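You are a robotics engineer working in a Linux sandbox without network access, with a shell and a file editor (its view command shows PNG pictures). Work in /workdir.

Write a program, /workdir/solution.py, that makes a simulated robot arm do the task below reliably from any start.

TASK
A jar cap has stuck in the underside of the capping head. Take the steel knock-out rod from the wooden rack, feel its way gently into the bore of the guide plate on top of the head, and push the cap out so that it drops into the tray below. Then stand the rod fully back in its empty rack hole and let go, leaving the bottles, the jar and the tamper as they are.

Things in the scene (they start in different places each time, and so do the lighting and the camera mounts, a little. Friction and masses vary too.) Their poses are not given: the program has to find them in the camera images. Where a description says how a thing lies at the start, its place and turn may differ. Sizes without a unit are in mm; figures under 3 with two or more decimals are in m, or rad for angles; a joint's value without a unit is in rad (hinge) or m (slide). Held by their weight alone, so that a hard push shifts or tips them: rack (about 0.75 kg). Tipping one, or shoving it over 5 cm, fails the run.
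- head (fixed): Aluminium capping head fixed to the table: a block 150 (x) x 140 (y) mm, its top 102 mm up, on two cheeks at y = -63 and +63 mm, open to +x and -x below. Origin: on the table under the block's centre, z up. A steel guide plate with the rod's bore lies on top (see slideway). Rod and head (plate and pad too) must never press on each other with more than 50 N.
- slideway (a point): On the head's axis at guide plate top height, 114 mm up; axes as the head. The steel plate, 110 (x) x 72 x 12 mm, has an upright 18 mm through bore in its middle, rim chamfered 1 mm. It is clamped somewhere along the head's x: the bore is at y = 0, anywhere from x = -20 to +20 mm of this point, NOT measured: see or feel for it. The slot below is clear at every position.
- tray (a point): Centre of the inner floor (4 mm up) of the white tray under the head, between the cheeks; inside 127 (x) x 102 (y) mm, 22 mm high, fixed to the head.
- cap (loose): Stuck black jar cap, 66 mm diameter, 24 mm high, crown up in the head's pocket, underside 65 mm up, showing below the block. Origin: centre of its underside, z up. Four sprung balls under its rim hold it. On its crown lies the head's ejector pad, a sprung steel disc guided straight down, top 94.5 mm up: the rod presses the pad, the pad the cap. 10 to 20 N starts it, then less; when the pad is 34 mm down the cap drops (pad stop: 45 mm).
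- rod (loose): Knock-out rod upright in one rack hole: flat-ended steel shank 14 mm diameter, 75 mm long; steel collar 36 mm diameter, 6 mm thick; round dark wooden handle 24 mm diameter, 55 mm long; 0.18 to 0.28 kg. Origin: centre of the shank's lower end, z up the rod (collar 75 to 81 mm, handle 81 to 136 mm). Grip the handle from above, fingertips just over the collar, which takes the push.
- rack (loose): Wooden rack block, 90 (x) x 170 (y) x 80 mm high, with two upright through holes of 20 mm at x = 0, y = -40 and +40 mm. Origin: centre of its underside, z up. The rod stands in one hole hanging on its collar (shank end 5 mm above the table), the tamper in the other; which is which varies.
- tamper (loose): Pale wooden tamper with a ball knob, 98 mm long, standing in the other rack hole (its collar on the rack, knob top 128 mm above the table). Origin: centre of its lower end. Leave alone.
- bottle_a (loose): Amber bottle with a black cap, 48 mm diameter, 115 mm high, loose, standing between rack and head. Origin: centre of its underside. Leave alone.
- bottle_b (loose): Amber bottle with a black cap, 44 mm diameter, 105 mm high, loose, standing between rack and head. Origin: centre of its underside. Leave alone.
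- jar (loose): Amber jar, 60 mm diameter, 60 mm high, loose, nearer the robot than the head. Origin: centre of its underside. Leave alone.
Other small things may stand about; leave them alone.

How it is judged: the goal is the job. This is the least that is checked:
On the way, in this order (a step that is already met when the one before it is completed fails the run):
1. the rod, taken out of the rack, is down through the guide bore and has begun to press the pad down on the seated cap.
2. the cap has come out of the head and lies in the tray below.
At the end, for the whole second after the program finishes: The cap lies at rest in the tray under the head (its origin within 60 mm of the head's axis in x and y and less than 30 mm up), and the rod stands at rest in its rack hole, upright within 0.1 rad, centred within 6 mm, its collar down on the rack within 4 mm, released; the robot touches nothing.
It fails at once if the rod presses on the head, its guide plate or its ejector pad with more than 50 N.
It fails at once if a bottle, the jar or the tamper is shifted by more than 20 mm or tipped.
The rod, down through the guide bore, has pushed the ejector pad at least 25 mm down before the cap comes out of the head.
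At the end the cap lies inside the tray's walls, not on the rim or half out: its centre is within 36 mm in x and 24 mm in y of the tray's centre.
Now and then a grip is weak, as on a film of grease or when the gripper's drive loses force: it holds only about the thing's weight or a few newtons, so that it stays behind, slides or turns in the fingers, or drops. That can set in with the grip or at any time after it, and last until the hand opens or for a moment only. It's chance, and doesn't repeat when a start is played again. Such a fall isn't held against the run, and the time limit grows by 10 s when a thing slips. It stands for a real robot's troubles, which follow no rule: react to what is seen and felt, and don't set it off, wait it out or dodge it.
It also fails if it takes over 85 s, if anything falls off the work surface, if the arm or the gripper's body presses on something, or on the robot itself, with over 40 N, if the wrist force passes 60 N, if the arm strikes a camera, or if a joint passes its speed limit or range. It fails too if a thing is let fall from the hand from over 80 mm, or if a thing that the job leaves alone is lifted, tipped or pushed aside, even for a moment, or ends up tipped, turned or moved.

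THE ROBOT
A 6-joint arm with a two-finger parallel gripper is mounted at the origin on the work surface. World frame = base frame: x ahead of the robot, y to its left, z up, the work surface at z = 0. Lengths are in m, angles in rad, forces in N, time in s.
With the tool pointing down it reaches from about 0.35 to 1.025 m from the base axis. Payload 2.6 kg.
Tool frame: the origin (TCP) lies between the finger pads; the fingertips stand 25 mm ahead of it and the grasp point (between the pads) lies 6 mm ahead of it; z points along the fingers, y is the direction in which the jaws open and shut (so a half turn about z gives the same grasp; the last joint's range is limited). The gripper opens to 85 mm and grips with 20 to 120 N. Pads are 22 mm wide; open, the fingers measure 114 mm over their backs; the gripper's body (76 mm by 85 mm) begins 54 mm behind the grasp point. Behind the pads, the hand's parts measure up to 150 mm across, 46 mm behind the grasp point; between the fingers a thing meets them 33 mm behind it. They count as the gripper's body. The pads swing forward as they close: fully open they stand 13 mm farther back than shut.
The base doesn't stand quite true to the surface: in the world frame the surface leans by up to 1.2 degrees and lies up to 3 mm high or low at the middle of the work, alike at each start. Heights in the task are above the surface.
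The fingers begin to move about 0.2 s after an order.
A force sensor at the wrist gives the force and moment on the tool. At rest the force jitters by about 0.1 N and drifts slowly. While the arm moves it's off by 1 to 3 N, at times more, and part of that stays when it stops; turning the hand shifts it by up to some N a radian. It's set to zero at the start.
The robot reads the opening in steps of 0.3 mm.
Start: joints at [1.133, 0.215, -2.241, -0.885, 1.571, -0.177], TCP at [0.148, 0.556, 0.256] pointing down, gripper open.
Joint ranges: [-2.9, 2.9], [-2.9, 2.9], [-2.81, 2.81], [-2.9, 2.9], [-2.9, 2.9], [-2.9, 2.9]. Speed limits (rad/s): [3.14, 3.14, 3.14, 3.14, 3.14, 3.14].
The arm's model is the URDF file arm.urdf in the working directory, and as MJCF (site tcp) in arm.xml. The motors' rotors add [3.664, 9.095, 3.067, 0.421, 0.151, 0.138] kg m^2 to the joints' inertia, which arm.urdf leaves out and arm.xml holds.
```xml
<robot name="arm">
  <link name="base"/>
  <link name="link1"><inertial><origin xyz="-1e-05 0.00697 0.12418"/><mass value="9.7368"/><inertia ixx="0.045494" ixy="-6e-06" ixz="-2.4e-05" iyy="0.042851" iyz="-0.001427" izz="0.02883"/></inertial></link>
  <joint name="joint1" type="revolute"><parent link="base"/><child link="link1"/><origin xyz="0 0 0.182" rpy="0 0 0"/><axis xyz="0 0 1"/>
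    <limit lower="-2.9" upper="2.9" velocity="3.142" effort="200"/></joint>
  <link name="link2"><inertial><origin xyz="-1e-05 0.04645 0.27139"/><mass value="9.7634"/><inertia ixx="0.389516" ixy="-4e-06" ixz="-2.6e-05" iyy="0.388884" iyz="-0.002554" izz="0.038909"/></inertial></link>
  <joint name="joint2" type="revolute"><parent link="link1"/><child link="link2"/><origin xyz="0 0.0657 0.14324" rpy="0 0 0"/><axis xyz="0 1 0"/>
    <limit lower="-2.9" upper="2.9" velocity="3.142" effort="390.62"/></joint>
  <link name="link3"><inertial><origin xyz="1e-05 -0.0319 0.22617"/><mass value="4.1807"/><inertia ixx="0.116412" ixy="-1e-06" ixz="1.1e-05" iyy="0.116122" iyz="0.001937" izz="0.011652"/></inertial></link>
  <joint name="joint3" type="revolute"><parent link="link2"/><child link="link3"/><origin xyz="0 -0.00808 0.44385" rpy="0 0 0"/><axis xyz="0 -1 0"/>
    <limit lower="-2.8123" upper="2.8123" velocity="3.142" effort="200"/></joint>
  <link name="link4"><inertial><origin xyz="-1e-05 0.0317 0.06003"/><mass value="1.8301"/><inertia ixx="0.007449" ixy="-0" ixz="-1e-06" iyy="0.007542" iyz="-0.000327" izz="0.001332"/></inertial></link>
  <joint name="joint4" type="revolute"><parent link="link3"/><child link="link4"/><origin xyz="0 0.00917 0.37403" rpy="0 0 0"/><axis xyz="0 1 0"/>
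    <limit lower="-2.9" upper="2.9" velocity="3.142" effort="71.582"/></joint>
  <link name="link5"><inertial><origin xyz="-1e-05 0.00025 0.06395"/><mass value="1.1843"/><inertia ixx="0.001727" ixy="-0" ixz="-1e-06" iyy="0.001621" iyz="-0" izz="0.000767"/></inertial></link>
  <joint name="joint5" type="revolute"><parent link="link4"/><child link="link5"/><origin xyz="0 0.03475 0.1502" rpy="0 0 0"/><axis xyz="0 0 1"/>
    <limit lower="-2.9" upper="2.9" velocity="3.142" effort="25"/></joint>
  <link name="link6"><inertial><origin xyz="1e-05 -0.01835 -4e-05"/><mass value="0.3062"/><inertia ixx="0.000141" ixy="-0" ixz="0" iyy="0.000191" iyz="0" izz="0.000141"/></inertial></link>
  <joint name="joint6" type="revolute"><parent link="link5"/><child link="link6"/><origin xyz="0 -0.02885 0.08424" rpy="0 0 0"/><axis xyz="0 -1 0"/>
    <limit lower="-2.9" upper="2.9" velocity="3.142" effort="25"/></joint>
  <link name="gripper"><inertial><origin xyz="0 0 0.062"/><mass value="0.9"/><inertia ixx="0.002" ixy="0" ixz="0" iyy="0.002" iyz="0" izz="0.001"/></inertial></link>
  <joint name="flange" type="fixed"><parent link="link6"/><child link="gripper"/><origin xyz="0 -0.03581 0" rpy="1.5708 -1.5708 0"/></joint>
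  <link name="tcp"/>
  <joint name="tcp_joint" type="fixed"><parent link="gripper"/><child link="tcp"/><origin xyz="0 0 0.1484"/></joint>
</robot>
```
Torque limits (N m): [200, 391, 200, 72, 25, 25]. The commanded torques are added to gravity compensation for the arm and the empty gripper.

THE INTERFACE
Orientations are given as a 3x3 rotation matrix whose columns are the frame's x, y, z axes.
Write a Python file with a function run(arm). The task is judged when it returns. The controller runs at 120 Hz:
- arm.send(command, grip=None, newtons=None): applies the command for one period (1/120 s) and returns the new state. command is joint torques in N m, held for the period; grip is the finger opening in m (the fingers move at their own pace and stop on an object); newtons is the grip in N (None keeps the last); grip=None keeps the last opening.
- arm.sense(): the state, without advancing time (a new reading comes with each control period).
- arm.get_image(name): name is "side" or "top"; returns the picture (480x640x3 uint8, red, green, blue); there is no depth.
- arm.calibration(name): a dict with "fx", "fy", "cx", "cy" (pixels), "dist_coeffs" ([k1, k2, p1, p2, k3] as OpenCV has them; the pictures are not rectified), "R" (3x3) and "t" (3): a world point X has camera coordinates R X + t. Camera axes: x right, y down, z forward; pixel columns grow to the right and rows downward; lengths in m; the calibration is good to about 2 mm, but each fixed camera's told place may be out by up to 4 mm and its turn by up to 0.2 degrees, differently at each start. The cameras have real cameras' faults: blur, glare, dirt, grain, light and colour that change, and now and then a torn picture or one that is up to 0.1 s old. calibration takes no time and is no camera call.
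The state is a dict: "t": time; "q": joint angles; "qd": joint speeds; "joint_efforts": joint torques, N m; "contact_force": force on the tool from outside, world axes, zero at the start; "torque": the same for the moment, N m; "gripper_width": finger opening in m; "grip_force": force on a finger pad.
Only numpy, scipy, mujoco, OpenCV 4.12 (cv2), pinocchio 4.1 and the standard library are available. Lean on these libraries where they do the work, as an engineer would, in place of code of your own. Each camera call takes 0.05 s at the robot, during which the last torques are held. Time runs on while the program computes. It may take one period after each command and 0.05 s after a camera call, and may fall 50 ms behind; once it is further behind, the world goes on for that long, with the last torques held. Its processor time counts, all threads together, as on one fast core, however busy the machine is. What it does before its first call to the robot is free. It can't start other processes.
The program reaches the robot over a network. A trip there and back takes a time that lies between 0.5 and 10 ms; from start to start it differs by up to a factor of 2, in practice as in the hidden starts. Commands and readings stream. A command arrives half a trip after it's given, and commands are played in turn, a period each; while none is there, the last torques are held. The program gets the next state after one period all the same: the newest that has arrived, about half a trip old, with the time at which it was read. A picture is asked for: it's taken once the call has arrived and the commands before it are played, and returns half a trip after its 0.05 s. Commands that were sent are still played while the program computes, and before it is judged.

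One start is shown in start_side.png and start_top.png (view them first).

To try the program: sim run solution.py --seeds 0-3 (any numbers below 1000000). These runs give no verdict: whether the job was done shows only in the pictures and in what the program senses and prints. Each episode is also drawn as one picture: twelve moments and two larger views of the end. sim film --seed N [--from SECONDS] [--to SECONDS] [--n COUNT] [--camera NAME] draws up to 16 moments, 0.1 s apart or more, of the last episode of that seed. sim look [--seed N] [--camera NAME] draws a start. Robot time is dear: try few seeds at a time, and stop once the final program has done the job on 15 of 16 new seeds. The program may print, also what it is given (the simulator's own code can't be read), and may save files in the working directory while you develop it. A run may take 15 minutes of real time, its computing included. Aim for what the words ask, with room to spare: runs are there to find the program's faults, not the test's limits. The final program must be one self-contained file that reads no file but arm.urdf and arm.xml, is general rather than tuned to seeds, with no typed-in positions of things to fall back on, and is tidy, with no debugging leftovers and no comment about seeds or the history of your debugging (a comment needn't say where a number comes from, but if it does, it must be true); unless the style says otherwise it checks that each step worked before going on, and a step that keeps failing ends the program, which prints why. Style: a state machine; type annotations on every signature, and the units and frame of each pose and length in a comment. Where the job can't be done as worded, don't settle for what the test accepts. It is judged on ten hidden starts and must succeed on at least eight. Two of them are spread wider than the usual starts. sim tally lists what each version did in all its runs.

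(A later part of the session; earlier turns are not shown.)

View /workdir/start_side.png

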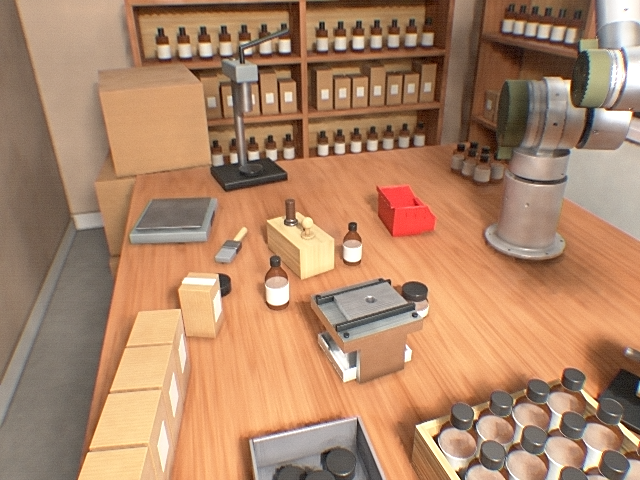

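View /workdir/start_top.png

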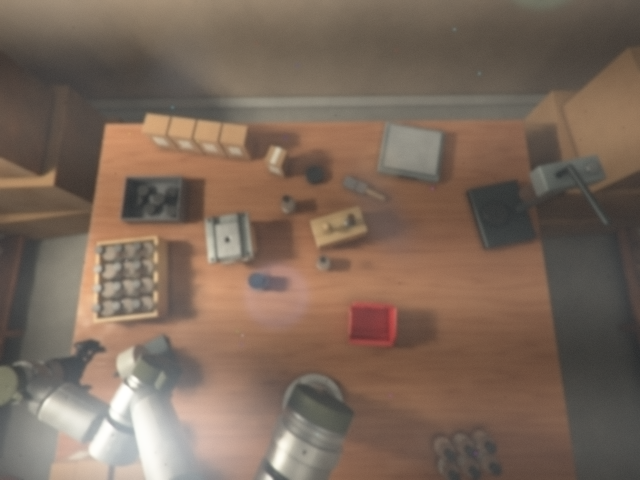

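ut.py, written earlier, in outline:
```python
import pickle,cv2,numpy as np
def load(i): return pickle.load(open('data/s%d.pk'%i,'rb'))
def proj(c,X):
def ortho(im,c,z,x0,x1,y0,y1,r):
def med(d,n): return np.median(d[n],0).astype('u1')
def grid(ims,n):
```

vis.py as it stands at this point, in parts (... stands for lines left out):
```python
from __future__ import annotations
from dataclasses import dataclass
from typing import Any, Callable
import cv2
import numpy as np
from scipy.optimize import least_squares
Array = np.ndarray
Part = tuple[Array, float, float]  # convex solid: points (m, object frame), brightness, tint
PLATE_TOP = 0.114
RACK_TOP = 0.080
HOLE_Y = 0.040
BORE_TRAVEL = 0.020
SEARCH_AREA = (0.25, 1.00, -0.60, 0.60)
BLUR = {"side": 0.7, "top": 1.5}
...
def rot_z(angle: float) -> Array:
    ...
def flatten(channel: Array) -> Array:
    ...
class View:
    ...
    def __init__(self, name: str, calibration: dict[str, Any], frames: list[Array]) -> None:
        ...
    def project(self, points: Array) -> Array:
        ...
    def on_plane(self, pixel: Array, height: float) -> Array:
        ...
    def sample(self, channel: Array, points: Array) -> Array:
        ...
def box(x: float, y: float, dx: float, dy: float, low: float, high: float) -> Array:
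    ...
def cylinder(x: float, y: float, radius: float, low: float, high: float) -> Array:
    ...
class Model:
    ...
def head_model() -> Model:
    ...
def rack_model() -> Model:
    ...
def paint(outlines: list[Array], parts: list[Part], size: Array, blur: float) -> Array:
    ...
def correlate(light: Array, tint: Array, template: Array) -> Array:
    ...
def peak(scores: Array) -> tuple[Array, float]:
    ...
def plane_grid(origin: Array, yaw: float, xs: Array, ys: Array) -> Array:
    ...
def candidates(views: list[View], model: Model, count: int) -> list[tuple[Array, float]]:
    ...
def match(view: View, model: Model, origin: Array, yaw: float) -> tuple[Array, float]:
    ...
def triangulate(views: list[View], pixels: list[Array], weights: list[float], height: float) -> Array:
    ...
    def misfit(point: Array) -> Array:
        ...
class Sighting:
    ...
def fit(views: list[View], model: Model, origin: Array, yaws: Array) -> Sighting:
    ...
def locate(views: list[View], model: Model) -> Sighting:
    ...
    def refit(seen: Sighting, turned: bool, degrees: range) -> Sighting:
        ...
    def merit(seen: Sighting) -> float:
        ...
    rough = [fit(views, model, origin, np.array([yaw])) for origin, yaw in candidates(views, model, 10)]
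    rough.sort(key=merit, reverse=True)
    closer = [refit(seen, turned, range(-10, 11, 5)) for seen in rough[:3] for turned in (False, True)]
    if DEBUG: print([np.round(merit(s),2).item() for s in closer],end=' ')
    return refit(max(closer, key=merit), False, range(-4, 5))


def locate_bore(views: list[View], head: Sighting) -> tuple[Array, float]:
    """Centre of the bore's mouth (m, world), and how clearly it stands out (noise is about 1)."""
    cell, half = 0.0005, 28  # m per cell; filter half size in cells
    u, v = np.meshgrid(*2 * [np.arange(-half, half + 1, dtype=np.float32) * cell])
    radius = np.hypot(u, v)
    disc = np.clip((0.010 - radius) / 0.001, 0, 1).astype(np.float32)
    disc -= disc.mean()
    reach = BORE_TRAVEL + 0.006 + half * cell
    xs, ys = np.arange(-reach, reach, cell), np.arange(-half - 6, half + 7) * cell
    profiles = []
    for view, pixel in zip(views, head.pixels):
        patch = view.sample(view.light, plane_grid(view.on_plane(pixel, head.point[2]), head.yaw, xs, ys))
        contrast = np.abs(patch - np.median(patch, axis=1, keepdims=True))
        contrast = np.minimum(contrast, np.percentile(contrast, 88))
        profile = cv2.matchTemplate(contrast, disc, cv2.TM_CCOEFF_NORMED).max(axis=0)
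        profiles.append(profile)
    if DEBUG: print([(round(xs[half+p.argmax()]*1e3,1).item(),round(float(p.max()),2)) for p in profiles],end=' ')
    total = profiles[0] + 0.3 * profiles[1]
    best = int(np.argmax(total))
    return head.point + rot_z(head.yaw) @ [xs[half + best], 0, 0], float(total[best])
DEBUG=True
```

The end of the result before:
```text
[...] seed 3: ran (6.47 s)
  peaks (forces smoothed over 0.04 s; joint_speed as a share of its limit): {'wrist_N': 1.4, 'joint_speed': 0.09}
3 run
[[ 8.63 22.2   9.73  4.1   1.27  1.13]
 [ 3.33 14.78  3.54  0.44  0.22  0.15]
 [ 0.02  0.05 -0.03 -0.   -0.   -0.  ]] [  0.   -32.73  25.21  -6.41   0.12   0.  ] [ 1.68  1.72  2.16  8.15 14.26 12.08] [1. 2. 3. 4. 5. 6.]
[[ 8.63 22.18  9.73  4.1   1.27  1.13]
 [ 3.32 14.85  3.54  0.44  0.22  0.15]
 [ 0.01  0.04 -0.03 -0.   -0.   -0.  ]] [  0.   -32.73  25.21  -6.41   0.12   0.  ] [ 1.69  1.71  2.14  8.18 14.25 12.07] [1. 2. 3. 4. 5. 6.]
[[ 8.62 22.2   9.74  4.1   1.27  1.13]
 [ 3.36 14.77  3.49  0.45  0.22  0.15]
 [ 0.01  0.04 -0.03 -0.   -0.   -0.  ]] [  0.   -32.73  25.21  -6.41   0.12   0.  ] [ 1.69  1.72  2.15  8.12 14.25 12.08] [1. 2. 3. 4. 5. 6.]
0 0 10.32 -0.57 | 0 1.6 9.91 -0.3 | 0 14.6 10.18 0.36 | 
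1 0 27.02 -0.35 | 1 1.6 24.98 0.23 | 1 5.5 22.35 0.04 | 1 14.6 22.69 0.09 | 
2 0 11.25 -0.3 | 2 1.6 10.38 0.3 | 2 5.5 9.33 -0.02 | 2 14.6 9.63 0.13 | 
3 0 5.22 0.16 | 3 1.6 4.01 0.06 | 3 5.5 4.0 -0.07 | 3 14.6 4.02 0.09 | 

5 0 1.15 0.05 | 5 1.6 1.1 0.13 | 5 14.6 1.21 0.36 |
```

```bash
cd /workdir; rm f1*.npy; python - <<'E'
s=open('vis.py').read()
s=s[s.index('#VIS')+5:s.index('def locate_bore')]
s=''.join(l for l in s.splitlines(True) if 'DEBUG' not in l)
s+='''def locate_bore(views: list[View], head: Sighting) -> tuple[Array, float]:
    """Centre of the bore's mouth (m, world), and how well it matches a disc (0 to 1)."""
    cell, half = 0.0005, 28  # m per cell; filter half size in cells
    u, v = np.meshgrid(*2 * [np.arange(-half, half + 1) * cell])
    disc = np.clip((0.010 - np.hypot(u, v)) / 0.001, 0, 1).astype(np.float32)
    reach = BORE_TRAVEL + 0.005 + half * cell
    xs, ys = np.arange(-reach, reach, cell), np.arange(-half - 6, half + 7) * cell
    votes, likeness = 0.0, []
    for view, pixel in zip(views, head.pixels):
        grid = plane_grid(view.on_plane(pixel, head.point[2]), head.yaw, xs, ys)
        patch = view.sample(view.light, grid)
        contrast = np.abs(patch - np.median(patch, axis=1, keepdims=True))
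        contrast = np.minimum(contrast, np.percentile(contrast, 90))
        strength = cv2.matchTemplate(contrast, disc, cv2.TM_CCOEFF).max(axis=0)
        likeness.append(cv2.matchTemplate(contrast, disc, cv2.TM_CCOEFF_NORMED).max(axis=0))
        votes += likeness[-1] * np.maximum(strength, 0) / (strength.max() + 1e-9) / BLUR[view.name] ** 2
    best = int(np.argmax(votes))
    bore = head.point + rot_z(head.yaw) @ [xs[half + best], 0, 0]
    return bore, float(max(profile[best] for profile in likeness))
'''
open('part_vis.py','w').write(s)
E
cat > part_head.py <<'E'
"""Knock a stuck cap out of the capping head with the rod, and put the rod back in its rack.

Lengths are in m, angles in rad, forces in N, times in s. "World" is the arm's base frame.
"""
from __future__ import annotations

from dataclasses import dataclass
from enum import Enum, auto
from typing import Any, Callable

import cv2
import mujoco
import numpy as np
from scipy.optimize import least_squares
from scipy.spatial.transform import Rotation

Array = np.ndarray
Part = tuple[Array, float, float]  # convex solid: points (m, object frame), brightness, tint

# The scene: m, heights above the table.
PLATE_TOP = 0.114
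RACK_TOP = 0.080
HOLE_Y = 0.040        # rack frame
BORE_TRAVEL = 0.020   # head frame, either way along x
PAD_DEPTH = 0.0195    # below the plate's top
CAP_TRAVEL = 0.034    # of the pad, until the cap drops
PAD_TRAVEL = 0.045    # of the pad, until its stop

# The rod and the hand: m.
SHANK = 0.075         # length, tip to collar
COLLAR = 0.006        # thickness
HANDLE = 0.055        # length
FINGERTIP = 0.025     # ahead of the TCP, tool frame

SEARCH_AREA = (0.25, 1.00, -0.60, 0.60)  # m, world: x from, to, y from, to
BLUR = {"side": 0.7, "top": 1.5}         # pixels

DT = 1 / 120
UP = np.array([0.0, 0.0, 1.0])
LEVEL = np.array([1.0, 1.0, 0.0])
HAND_DOWN = np.diag([1.0, -1.0, -1.0])  # tool in world: fingers down, jaws along y
DRY_FRICTION = np.array([8.6, 22.2, 9.6, 4.05, 1.25, 1.12])       # N m, measured
VISCOUS_FRICTION = np.array([3.3, 14.8, 3.5, 0.44, 0.22, 0.15])   # N m s/rad, measured


E
cat > part_ctl.py <<'E'


class StepFailed(Exception):
    """A step did not do what it should."""


class RodLost(Exception):
    """The fingers have closed on nothing."""


class Robot:
    """Position control of the TCP, with moves that yield to the wrist force."""

    def __init__(self, arm: Any) -> None:
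        self.model = mujoco.MjModel.from_xml_path("arm.xml")
        self.data = mujoco.MjData(self.model)
        self.arm = arm
        self.state = arm.sense()
        self.q_ref = np.array(self.state["q"])
        self.qd_ref = np.zeros(6)
        self.integral = np.zeros(6)                              # N m
        self.target, self.turn, _ = self.kinematics(self.q_ref)  # commanded TCP pose: m, world
        self.position = self.target.copy()                       # measured TCP: m, world
        self.velocity = np.zeros(3)                              # commanded: m/s, world
        self.smoothed = np.zeros(3)                              # wrist force: N, world
        self.zero = np.zeros(3)
        self.opening = 0.085                                     # commanded: m
        self.squeeze = 40.0                                      # commanded: N
        self.holding = False

    @property
    def force(self) -> Array:
        """Force on the tool since the last tare (N, world)."""
        return self.smoothed - self.zero

    def kinematics(self, q: Array) -> tuple[Array, Array, Array]:
        """TCP position (m, world), orientation and Jacobian at the joint angles `q`."""
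        self.data.qpos[:] = q
        mujoco.mj_kinematics(self.model, self.data)
        mujoco.mj_comPos(self.model, self.data)
        jacobian = np.zeros((6, 6))
        mujoco.mj_jacSite(self.model, self.data, jacobian[:3], jacobian[3:], 0)
        return self.data.site_xpos[0].copy(), self.data.site_xmat[0].reshape(3, 3).copy(), jacobian

    def solve(self, position: Array, turn: Array, q: Array, rounds: int) -> Array:
        """Joint angles near `q` for a TCP pose (m, world)."""
        for _ in range(rounds):
            here, facing, jacobian = self.kinematics(q)
            error = np.append(position - here, Rotation.from_matrix(turn @ facing.T).as_rotvec())
            change = np.linalg.solve(jacobian.T @ jacobian + 1e-6 * np.eye(6), jacobian.T @ error)
            q = q + change * min(1.0, 0.3 / (np.abs(change).max() + 1e-12))
        return q

    def track(self, q_ref: Array) -> None:
        """One period of computed-torque control with friction compensation."""
        qd_ref = (q_ref - self.q_ref) / DT
        qdd_ref = np.clip((qd_ref - self.qd_ref) / DT, -12.0, 12.0)
        self.q_ref, self.qd_ref = q_ref, qd_ref
        self.data.qpos[:] = self.state["q"]
        mujoco.mj_forward(self.model, self.data)
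        inertia = np.zeros((6, 6))
        mujoco.mj_fullM(self.model, self.data, inertia)
        error = q_ref - 1.5 * DT * qd_ref - self.state["q"]
        self.integral += inertia @ error * 1500.0 * DT
        self.integral = np.clip(self.integral * (1 - 0.5 * DT), -DRY_FRICTION, DRY_FRICTION)
        friction = 0.95 * DRY_FRICTION * np.tanh((qd_ref + 10.0 * error) / 0.003)
        torque = inertia @ (qdd_ref + 500.0 * error + 36.0 * (qd_ref - self.state["qd"]))
        torque += self.integral + friction + VISCOUS_FRICTION * qd_ref
        self.state = self.arm.send(torque, grip=self.opening, newtons=self.squeeze)
        self.position = self.kinematics(self.state["q"])[0]
        self.smoothed += 0.35 * (self.state["contact_force"] - self.smoothed)
        if self.holding and self.state["gripper_width"] < 0.019:
            self.holding = False
            raise RodLost("the rod has slipped from the fingers")

    def glide(self, velocity: Array) -> None:
        """One period at `velocity` (m/s, world), eased in."""
        self.velocity += 0.25 * (velocity - self.velocity)
        self.target = self.target + self.velocity * DT
        self.track(self.solve(self.target, self.turn, self.q_ref, 2))

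    def pause(self, seconds: float) -> None:
        """Come to rest and stay."""
        for _ in range(round(seconds / DT)):
            self.glide(np.zeros(3))

    def mean_force(self, seconds: float = 0.15) -> Array:
        """Average force at rest (N, world)."""
        readings = []
        for _ in range(round(seconds / DT)):
            self.glide(np.zeros(3))
            readings.append(self.force)
        return np.mean(readings, axis=0)

    def tare(self) -> None:
        """Take the present force as zero."""
        self.pause(0.1)
        self.zero = self.zero + self.mean_force()

    def swing(self, position: Array, turn: Array) -> None:
        """Joint-space move to a TCP pose (m, world)."""
        start = self.q_ref
        guess = start.copy()
        guess[0] += np.arctan2(position[1], position[0]) - np.arctan2(self.target[1], self.target[0])
        guess[5] = guess[0]
        goal = self.solve(position, turn, guess, 40)
        for share in ease(max(np.abs(goal - start).max() / 0.8, 1.0)):
            self.track(start + share * (goal - start))
        self.target, self.turn, self.velocity = position.copy(), turn, np.zeros(3)

    def move(self, position: Array, speed: float = 0.2) -> None:
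        """Straight move to `position` (m, world) at a mean `speed` (m/s)."""
        start = self.target
        length = float(np.linalg.norm(position - start))
        self.velocity = np.zeros(3)
        for share in ease(max(length / speed, np.sqrt(6 * length / 1.0), 0.2)):
            self.target = start + share * (position - start)
            self.track(self.solve(self.target, self.turn, self.q_ref, 2))

    def give(self, threshold: float = 1.0, softness: float = 0.002) -> Array:
        """Level velocity (m/s, world) that yields to the side force beyond `threshold` (N)."""
        side = self.force * LEVEL
        size = np.linalg.norm(side)
        return side / (size + 1e-9) * min(max(size - threshold, 0.0) * softness, 0.02)

    def feel(self, direction: Array, distance: float, speed: float, limit: float,
             yielding: bool = False) -> bool:
        """Go along a world direction for `distance` (m); True if `limit` (N) stopped it."""
        start = self.target
        while (left := distance - (self.target - start) @ direction) > 0.0002:
            if -self.force @ direction > limit:
                self.velocity = np.zeros(3)
                return True
            self.glide(direction * min(speed, 0.004 + 8 * left) + yielding * self.give())
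        return False

    def look(self) -> list[View]:
        """Views from both cameras, each the median of three pictures."""
        self.pause(0.1)
        return [View(name, self.arm.calibration(name), [self.arm.get_image(name) for _ in range(3)])
                for name in ("side", "top")]


def ease(seconds: float) -> Array:
    """Minimum-jerk progress from 0 to 1, one value per period."""
    u = np.linspace(0, 1, round(seconds / DT) + 1)[1:]
    return u ** 3 * (10 - 15 * u + 6 * u * u)
E
cat > part_job.py <<'E'


def centre(r, reach=0.008):
    mid=r.target.copy()
    for axis in np.eye(3)[[1,0]]:
        w=[]
        for sg in (1,-1):
            hit=r.feel(sg*axis,reach+abs((r.target-mid)@axis),0.008,1.5)
            w.append(r.position@axis)
            if not hit: print('nowall')
        mid+=axis*(np.mean(w)-mid@axis); print('  width',round((w[0]-w[1])*1e3,1))
        r.move(mid,0.02)
    return mid

def spiral(r,press=3.5):
    c=r.target.copy(); z0=r.position[2]; a=0.; pitch=.003
    while True:
        rad=pitch*a/2/np.pi
        drop=z0-r.position[2]
        if drop>.003: return True
        if rad>.012: return False
        v=np.zeros(3)
        if drop<.0008:
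            a+=DT*.012/max(rad,.002)
            v=10*(c+rad*np.array([np.cos(a),np.sin(a),0])-r.target)*LEVEL
        r.glide(v+r.give(3.0)+UP*np.clip(.0015*(r.force[2]-press),-.01,.01))

def run(arm):
    P=lambda *a:print(round(r.state['t'],1),*[np.round(x*1e3,1) if isinstance(x,np.ndarray) else x for x in a])
    r=Robot(arm); V=r.look()
    head=locate(V,head_model()); rack=locate(V,rack_model()); bore,q=locate_bore(V,head)
    P(rack.point,bore,q)
    r.opening=.046
    top=rack.point+UP*(COLLAR+HANDLE+FINGERTIP)
    r.swing(top+UP*.08,HAND_DOWN); r.move(top+UP*.01); r.tare()
    hit=r.feel(-UP,.050,.04,4) or r.feel(-UP,.022,.01,2.5)
    P('palm',hit,r.position-top)
    r.move(r.position+UP*.003); r.tare()
    for w in np.arange(.046,.018,-.018*DT):
        r.opening=w; r.glide(r.give(.4,.005))
    r.opening=0; r.squeeze=80
    for i in range(60): r.glide(r.give(.4,.003))
    r.holding=True; seat=r.position.copy()
    P('grip',r.state['gripper_width'],r.state['grip_force'],seat-rack.point)
    r.move(r.target+UP*.005); r.pause(.1); P('weight',r.mean_force()); r.zero[2]+=r.mean_force()[2]
    hole=centre(r); hole[2]=seat[2]; P('hole',hole-rack.point)
    r.feel(UP,.075,.06,8,True)
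    plate=bore+(hole-rack.point)+UP*SHANK
    hi=plate[2]+.045
    r.move(np.r_[r.target[:2],hi]); r.move(np.r_[plate[:2],hi]); r.tare()
    hit=r.feel(-UP,.037,.025,3) or r.feel(-UP,.04,.01,2.5,True)
    P('touch',hit,r.position-plate)
    if r.position[2]>plate[2]-.01:
        P(spiral(r),r.position-plate); r.feel(-UP,.03,.012,2.5,True)
    pad=r.position.copy(); P('pad',pad-plate)
    r.move(pad+UP*.002); b=centre(r,.006); P('bore',b-plate)
    hit=r.feel(-UP,.06,.012,27,True); P('stop',hit,r.position-pad)
    r.feel(UP,plate[2]+.005-r.target[2],.04,10,True)
    r.move(np.r_[r.target[:2],hi]); r.move(np.r_[hole[:2],hi]); r.move(hole+UP*(SHANK+.045)); r.tare()
    hit=r.feel(-UP,.039,.025,3) or r.feel(-UP,.012,.01,2.5,True)
    P('touch',hit,r.position-hole)
    if hit: P(spiral(r,2.5))
    hit=r.feel(-UP,r.target[2]-hole[2]-.008,.04,4,True) or r.feel(-UP,.02,.01,4,True)
    P('seat',hit,r.position-hole)
    r.holding=False; r.opening=.046; r.pause(.6); r.move(r.target+UP*.1)
E
cat > part_dbg.py <<'E'


_run=run
def run(arm):
    import pickle,time
    L=[];IM=[];info={}
    tr=Robot.track
    def track(self,q):
        try: tr(self,q)
        finally:
            s=self.state; L.append(np.r_[s['t'],self.target,self.position,self.force,s['torque'],s['gripper_width'],s['grip_force'],s['contact_force'],s['q']])
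    Robot.track=track
    vi=View.__init__
    def init(self,n,c,f): IM.append((n,c,f,len(L))); vi(self,n,c,f)
    View.__init__=init
    try: _run(arm)
    finally: pickle.dump((np.array(L),IM),open('/workdir/logs/%d.pk'%time.time_ns(),'wb'))
E
mkdir -p logs; cat > go.sh <<'E'
cat part_head.py part_vis.py part_ctl.py part_job.py > solution.py; cat solution.py part_dbg.py > dbg.py
rm -f logs/1*.pk; sim run dbg.py --seeds $1
python - $1 <<'F'
import glob,os,sys
a=sys.argv[1]; S=[]
for p in a.split(','):
    p=p.split('-'); S+=range(int(p[0]),int(p[-1])+1)
for s,f in zip(S,sorted(glob.glob('logs/1*.pk'))): os.rename(f,'logs/s%d.pk'%s)
F
E
cat > pl.py <<'E'
from ut import *; import sys
L,_=pickle.load(open('logs/s%s.pk'%sys.argv[1],'rb'))
if len(sys.argv)>2: L=L[(L[:,0]>float(sys.argv[2]))&(L[:,0]<float(sys.argv[3]))]
plot(L[:,0],[('z',L[:,6]*1e3),('xy',(L[:,4:6]-L[0,4:6])*1e3),('err',np.clip((L[:,4:7]-L[:,1:4])*1e3,-2,2)),('Fxy',L[:,7:9]),('Fz',L[:,9]),('T',L[:,10:13]),('w',np.clip(L[:,13]*1e3,15,35)),('gf',L[:,14])],H=180)
E
time bash go.sh 0; python pl.py 0
```

View /workdir/a.png

```text
seed 0: stopped at 15.65 s: the program stopped with an error, or used up its computing time (15.65 s, 0.47 s of it while the program computed)
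  peaks (forces smoothed over 0.04 s; joint_speed as a share of its limit): {'wrist_N': 44.93, 'joint_speed': 0.48}
  printed:
    Traceback (most recent call last):
      File "/workdir/dbg.py", line 503, in run
        try: _run(arm)
             ~~~~^^^^^
      File "/workdir/dbg.py", line 469, in run
        r.feel(UP,.075,.06,8,True)
        ~~~~~~^^^^^^^^^^^^^^^^^^^^
      File "/workdir/dbg.py", line 409, in feel
        self.glide(direction * min(speed, 0.004 + 8 * left) + yielding * self.give())
        ~~~~~~~~~~^^^^^^^^^^^^^^^^^^^^^^^^^^^^^^^^^^^^^^^^^^^^^^^^^^^^^^^^^^^^^^^^^^^
      File "/workdir/dbg.py", line 355, in glide
        self.track(self.solve(self.target, self.turn, self.q_ref, 2))
        ~~~~~~~~~~^^^^^^^^^^^^^^^^^^^^^^^^^^^^^^^^^^^^^^^^^^^^^^^^^^^
      File "/workdir/dbg.py", line 496, in track
        try: tr(self,q)
             ~~^^^^^^^^
      File "/workdir/dbg.py", line 349, in track
        raise RodLost("the rod has slipped from the fingers")
    program.RodLost: the rod has slipped from the fingers
    0.1 [542.5 -72.3  78.7] [649.6  62.1 108.7] 0.77256178855896
    7.1 palm False [  0.   -0.1 -61.6]
    9.7 grip 0.024335999999999997 25.37391418707557 [ 0.8  2.2 29.3]
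    10.1 weight [ -212.8 -2315.5   -74.3]
      width 6.2
    nowall
    nowall
      width 15.5
    14.7 hole [-0.9 -0.1 29.3]
seed 0 drawn, picture: /workdir/pics/film_22_0.png
1 run

real	1m8.770s
user	0m0.068s
sys	0m0.016s
```

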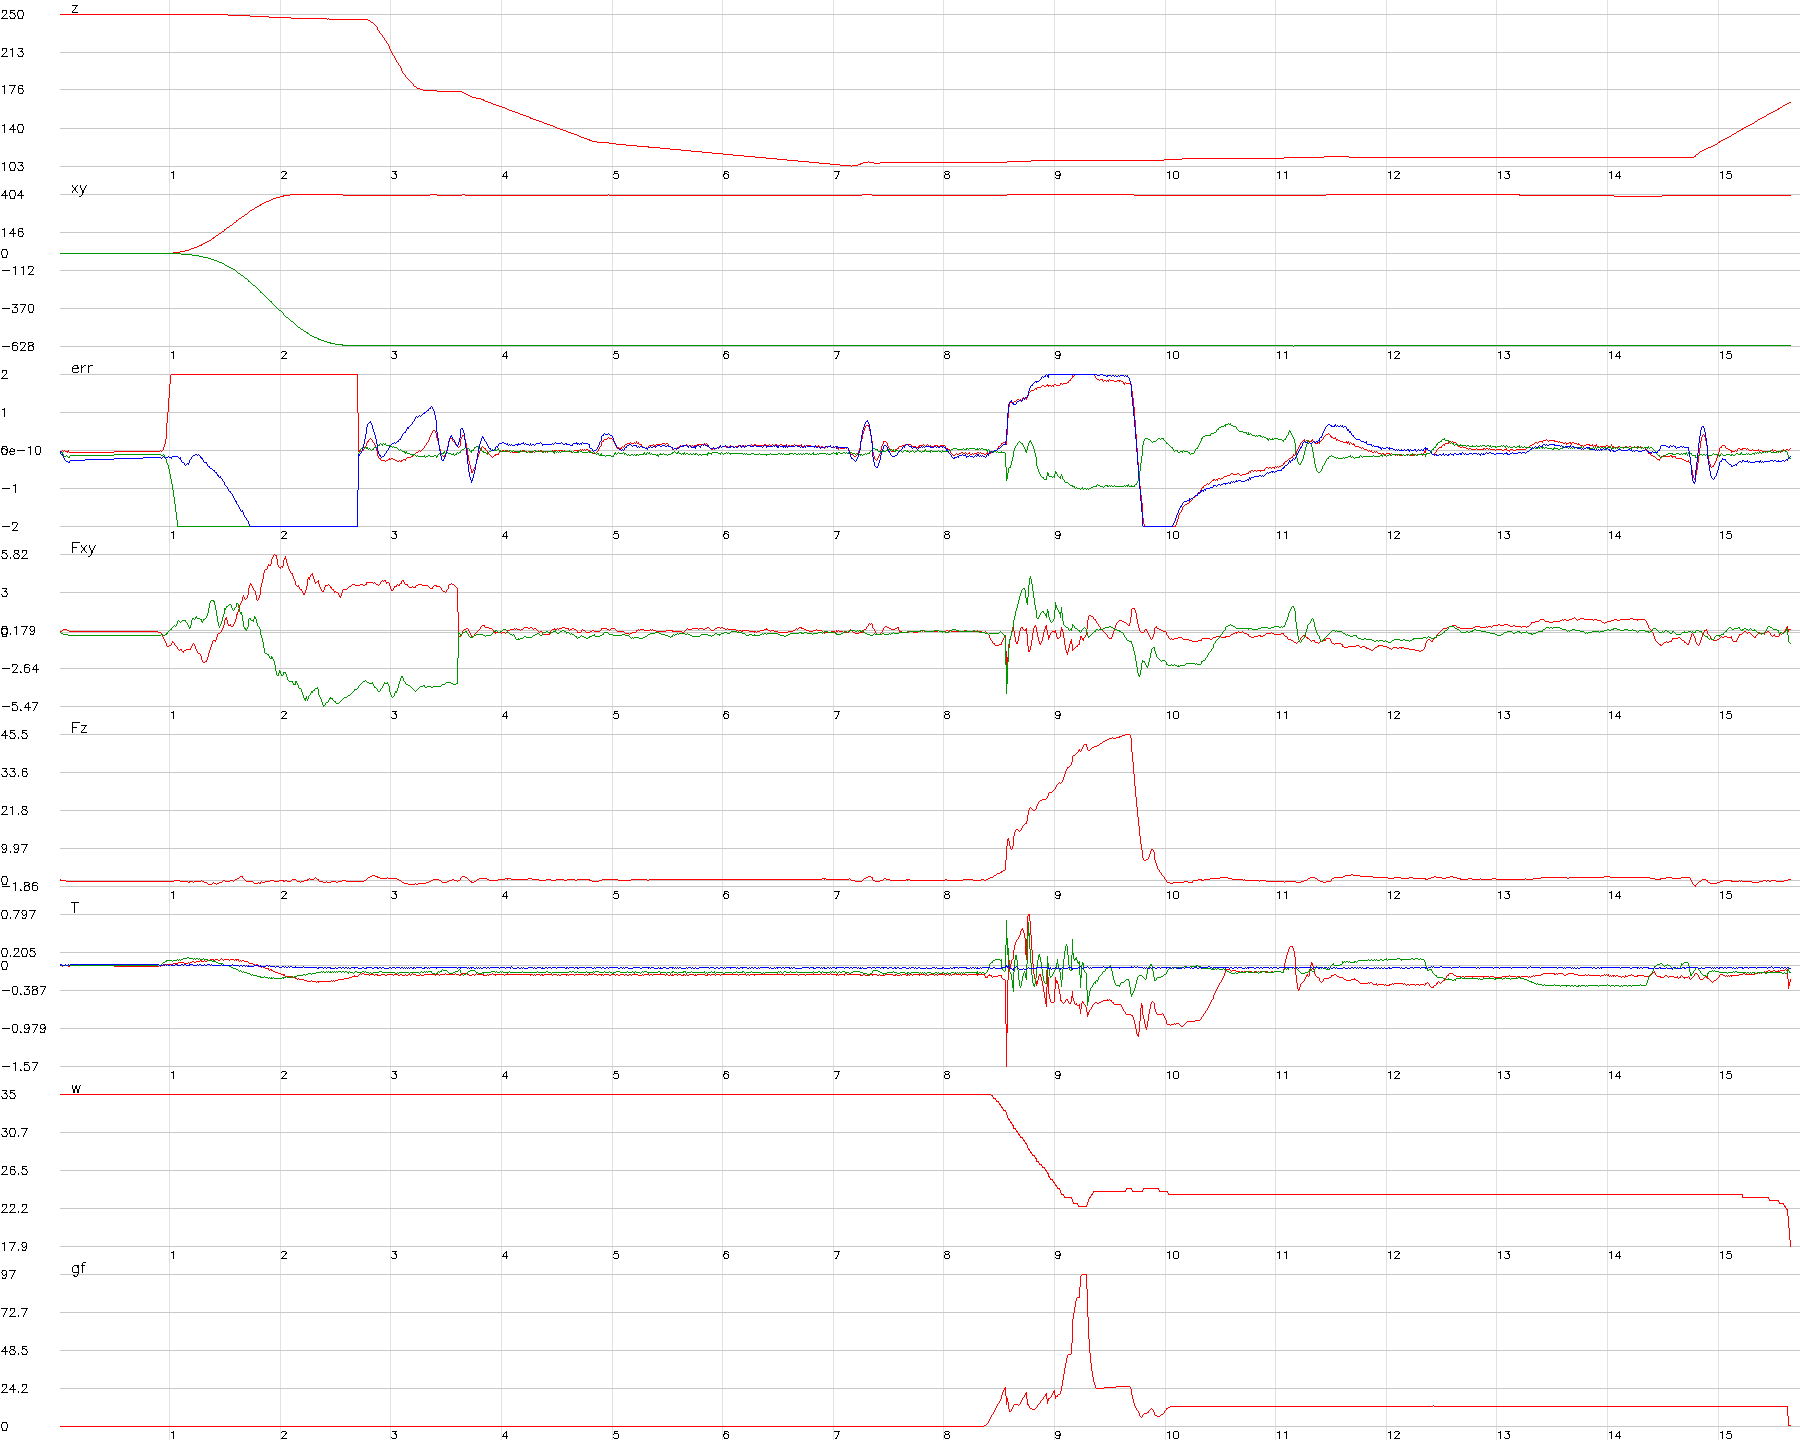

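```bash
cd /workdir; cat > part_job.py <<'E'


def centre(r, reach=0.007):
    mid=r.target.copy()
    for axis in np.eye(3)[[1,0]]:
        w=[]
        for sg in (1,-1):
            hit=r.feel(sg*axis,reach+abs((r.target-mid)@axis),0.008,1.5)
            w.append(r.position@axis)
            if not hit: print('nowall')
        mid+=axis*(np.mean(w)-mid@axis); print('  width',round((w[0]-w[1])*1e3,1))
        r.move(mid,0.02)
    return mid

def spiral(r,press=3.5):
    c=r.target.copy(); z0=r.position[2]; a=0.; pitch=.003
    while True:
        rad=pitch*a/2/np.pi
        drop=z0-r.position[2]
        if drop>.003: return True
        if rad>.012: return False
        v=np.zeros(3)
        if drop<.0008:
            a+=DT*.012/max(rad,.002)
            v=10*(c+rad*np.array([np.cos(a),np.sin(a),0])-r.target)*LEVEL
        r.glide(v+r.give(3.0)+UP*np.clip(.0015*(r.force[2]-press),-.01,.01))

def run(arm):
    P=lambda *a:print(round(r.state['t'],1),*[np.round(x*1e3,1) if isinstance(x,np.ndarray) else x for x in a])
    r=Robot(arm); V=r.look()
    head=locate(V,head_model()); rack=locate(V,rack_model()); bore,q=locate_bore(V,head)
    P(rack.point,bore,q)
    r.opening=.046; r.squeeze=80
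    top=rack.point+UP*(COLLAR+HANDLE+FINGERTIP)
    r.swing(top+UP*.08,HAND_DOWN); r.move(top+UP*.01); r.tare()
    hit=r.feel(-UP,.055,.04,4)
    for k in range(3):
        r.tare()
        for w in np.arange(r.opening,.027,-.018*DT):
            r.opening=w; r.glide(r.give(.4,.005))
        for i in range(30): r.glide(r.give(.4,.005))
        hit=r.feel(-UP,.022,.01,2.5,True)
        P('collar',hit,r.position-top)
        r.move(r.position+UP*.002)
        for w in np.arange(r.opening,.021,-.018*DT):
            r.opening=w; r.glide(r.give(.4,.005))
        r.opening=0
        for i in range(60): r.glide(r.give(.4,.003))
        r.holding=True; seat=r.position.copy()
        P('grip',r.state['gripper_width'],r.state['grip_force'],seat-rack.point)
        r.move(r.target+UP*.005); r.pause(.1); W=r.mean_force(); P('weight',W)
        if W[2]<-1.2 and r.state['grip_force']>40: break
        r.holding=False; r.opening=.034; r.pause(.5)
    r.zero[2]+=W[2]
    hole=centre(r); hole[2]=seat[2]; P('hole',hole-rack.point)
    r.feel(UP,.075,.06,8,True)
    plate=bore+(hole-rack.point)+UP*SHANK
    hi=plate[2]+.045
    r.move(np.r_[r.target[:2],hi]); r.move(np.r_[plate[:2],hi]); r.tare()
    hit=r.feel(-UP,.037,.025,3) or r.feel(-UP,.04,.01,2.5,True)
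    P('touch',hit,r.position-plate)
    if r.position[2]>plate[2]-.01:
        P(spiral(r),r.position-plate); r.feel(-UP,.03,.012,2.5,True)
    pad=r.position.copy(); P('pad',pad-plate)
    r.move(pad+UP*.002); b=centre(r,.006); P('bore',b-plate)
    hit=r.feel(-UP,.06,.012,27,True); P('stop',hit,r.position-pad)
    r.feel(UP,plate[2]+.005-r.target[2],.04,10,True)
    r.move(np.r_[r.target[:2],hi]); r.move(np.r_[hole[:2],hi]); r.move(hole+UP*(SHANK+.045)); r.tare()
    hit=r.feel(-UP,.039,.025,3) or r.feel(-UP,.012,.01,2.5,True)
    P('touch',hit,r.position-hole)
    if hit: P(spiral(r,2.5))
    hit=r.feel(-UP,r.target[2]-hole[2]-.008,.04,4,True) or r.feel(-UP,.02,.01,4,True)
    P('seat',hit,r.position-hole)
    r.holding=False; r.opening=.046; r.pause(.6); r.move(r.target+UP*.1)
E
sed -i 's/    try: _run(arm)/    try: _run(arm)\n    except (RodLost,StepFailed) as e: print("EXC",L[-1][0],e); [arm.send(np.zeros(6)) for _ in range(120)]/' part_dbg.py
time bash go.sh 0-1; python pl.py 0
```

View /workdir/a.png

```text
seed 0: ran (46.04 s, 0.57 s of it while the program computed)
  peaks (forces smoothed over 0.04 s; joint_speed as a share of its limit): {'wrist_N': 23.68, 'joint_speed': 0.48}
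  printed:
    0.1 [542.5 -72.3  78.7] [649.6  62.1 108.7] 0.77256178855896
    7.9 collar True [  0.2  -0.2 -56.3]
    8.9 grip 0.023322 33.300068378448486 [ 0.  -0.1 31.6]
    9.4 weight [  182.8    30.  -2619.6]
    11.5 collar True [  0.   -0.1 -56.3]
    12.6 grip 0.022307999999999998 77.80728220939636 [ 0.4 -0.1 32. ]
    13.0 weight [  121.1   -14.2 -2503.5]
      width 5.5
      width 6.4
    16.2 hole [ 1.1 -0.  32. ]
    21.8 touch True [ 0.3 -0.   0.7]
    25.5 True [ 4.1 -3.9 -2.3]
    27.1 pad [  4.4  -3.9 -20.4]
      width 4.5
      width 4.9
    29.9 bore [  4.9  -4.  -18.4]
    34.0 stop True [  2.2  -0.2 -44.1]
    40.9 touch False [-0.1 -0.  69.3]
    43.4 seat True [ 0.5 -0.3  0.1]
seed 1: ran (45.53 s, 0.53 s of it while the program computed)
  peaks (forces smoothed over 0.04 s; joint_speed as a share of its limit): {'wrist_N': 26.14, 'joint_speed': 0.48}
  printed:
    0.1 [ 499.8 -238.9   82.7] [559.4 271.8 109.6] 0.8618542551994324
    8.3 collar True [  0.1  -0.7 -56.7]
    9.3 grip 0.022307999999999998 77.87071108818054 [ 0.2 -2.2 31.5]
    9.8 weight [  234.2   -67.4 -2047.9]
      width 5.8
    nowall
      width 7.1
    13.1 hole [ 3.1 -4.4 31.5]
    20.7 touch True [ 0.4  0.1 -3.3]
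    23.4 True [-4.7 -0.4 -6.3]
    25.0 pad [ -4.3  -0.4 -24.4]
      width 4.5
      width 5.0
    27.7 bore [ -3.9  -2.  -22.4]
    31.8 stop True [  1.7  -1.2 -44. ]
    40.4 touch False [-0.1  0.  69.3]
    42.9 seat True [ 0.4 -0.3  0.1]
seed 0 drawn, picture: /workdir/pics/film_24_0.png
seed 1 drawn, picture: /workdir/pics/film_24_1.png
2 run

real	1m25.556s
user	0m0.076s
sys	0m0.012s
```

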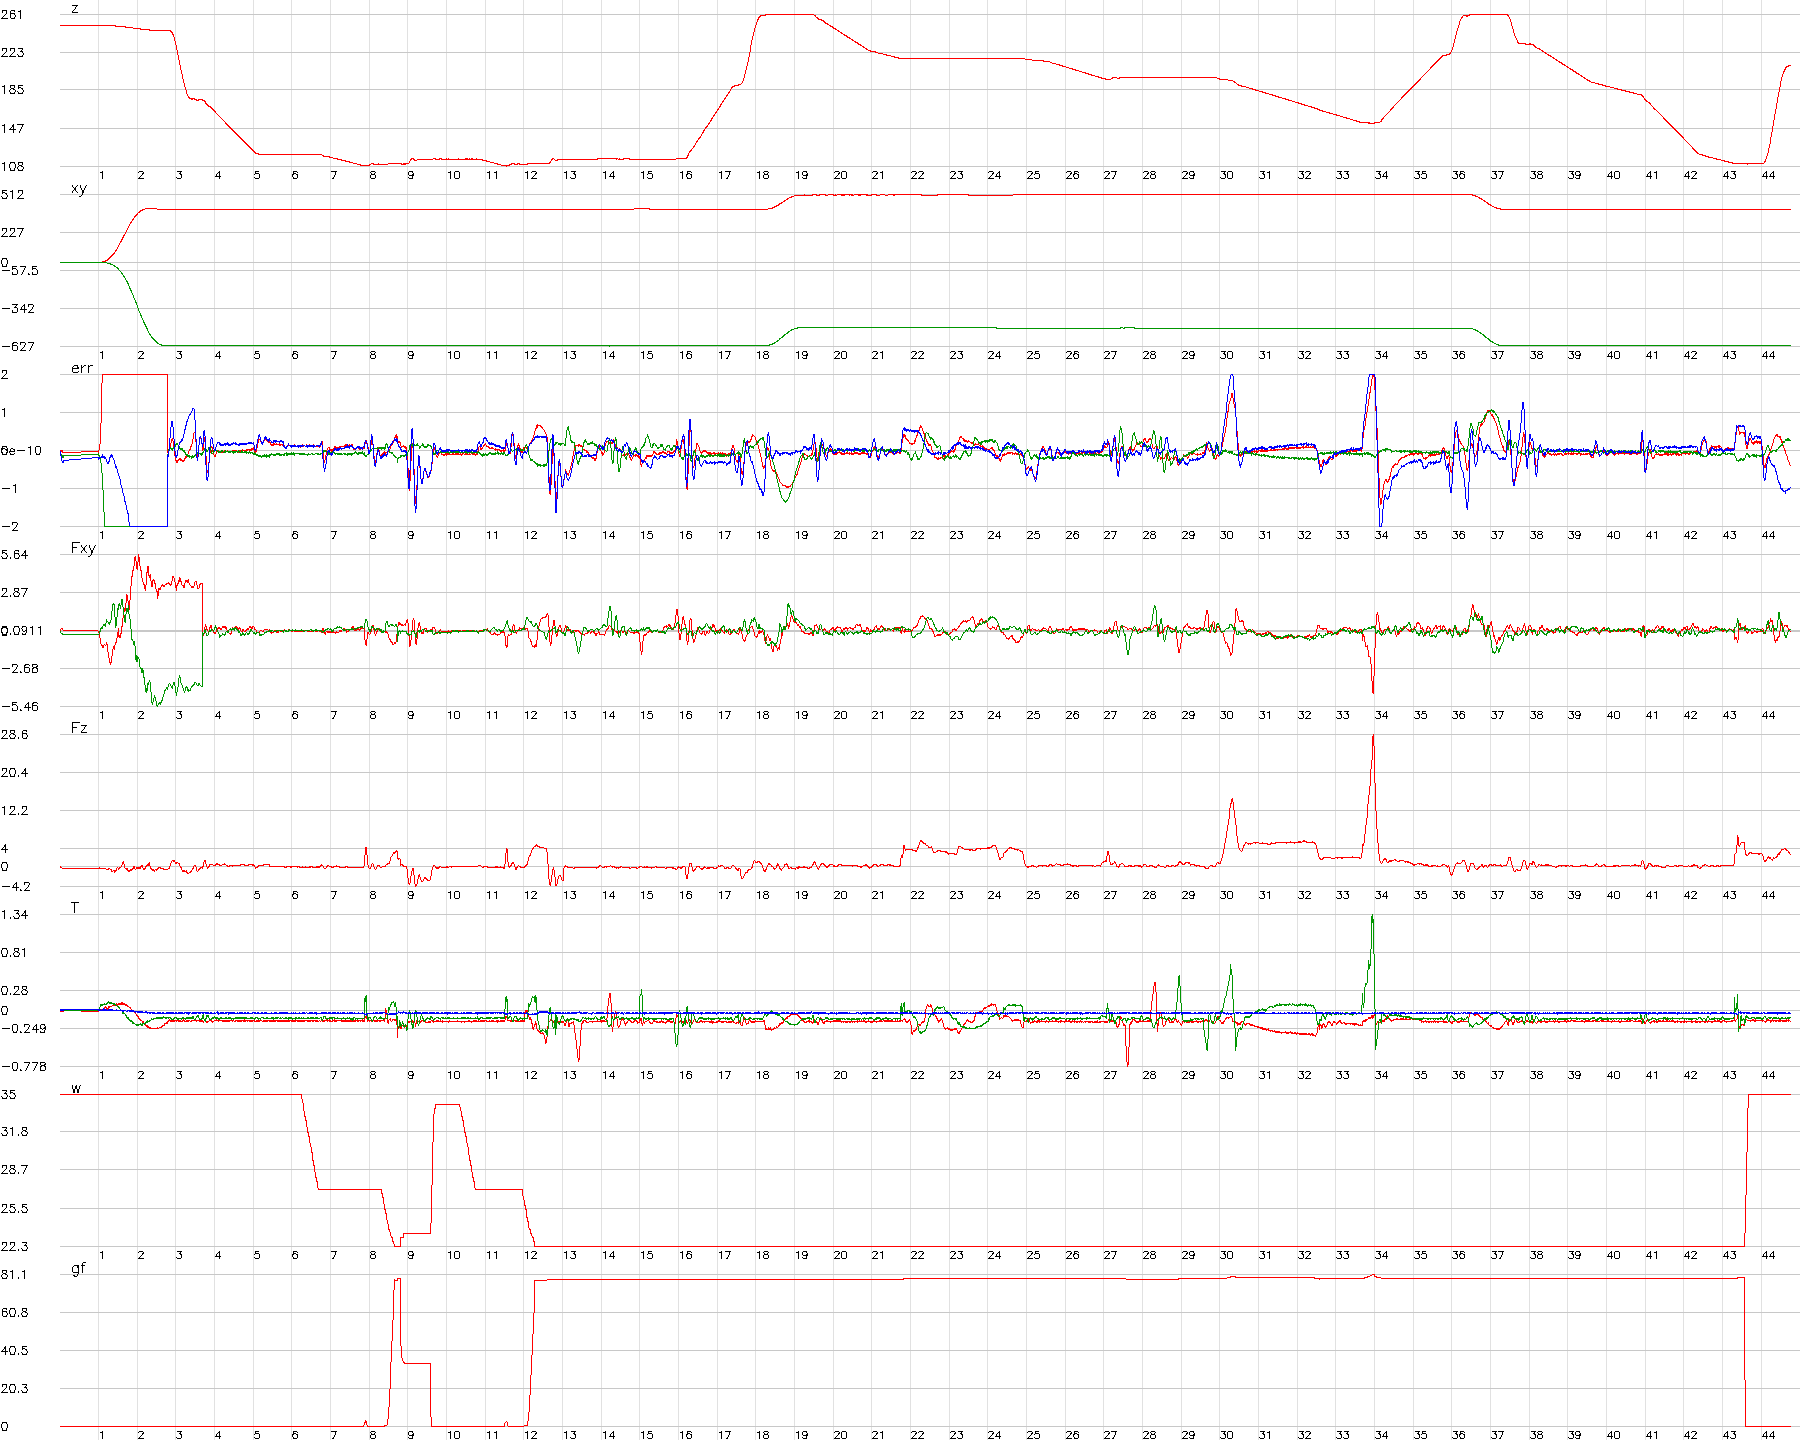

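View /workdir/pics/film_24_1.png

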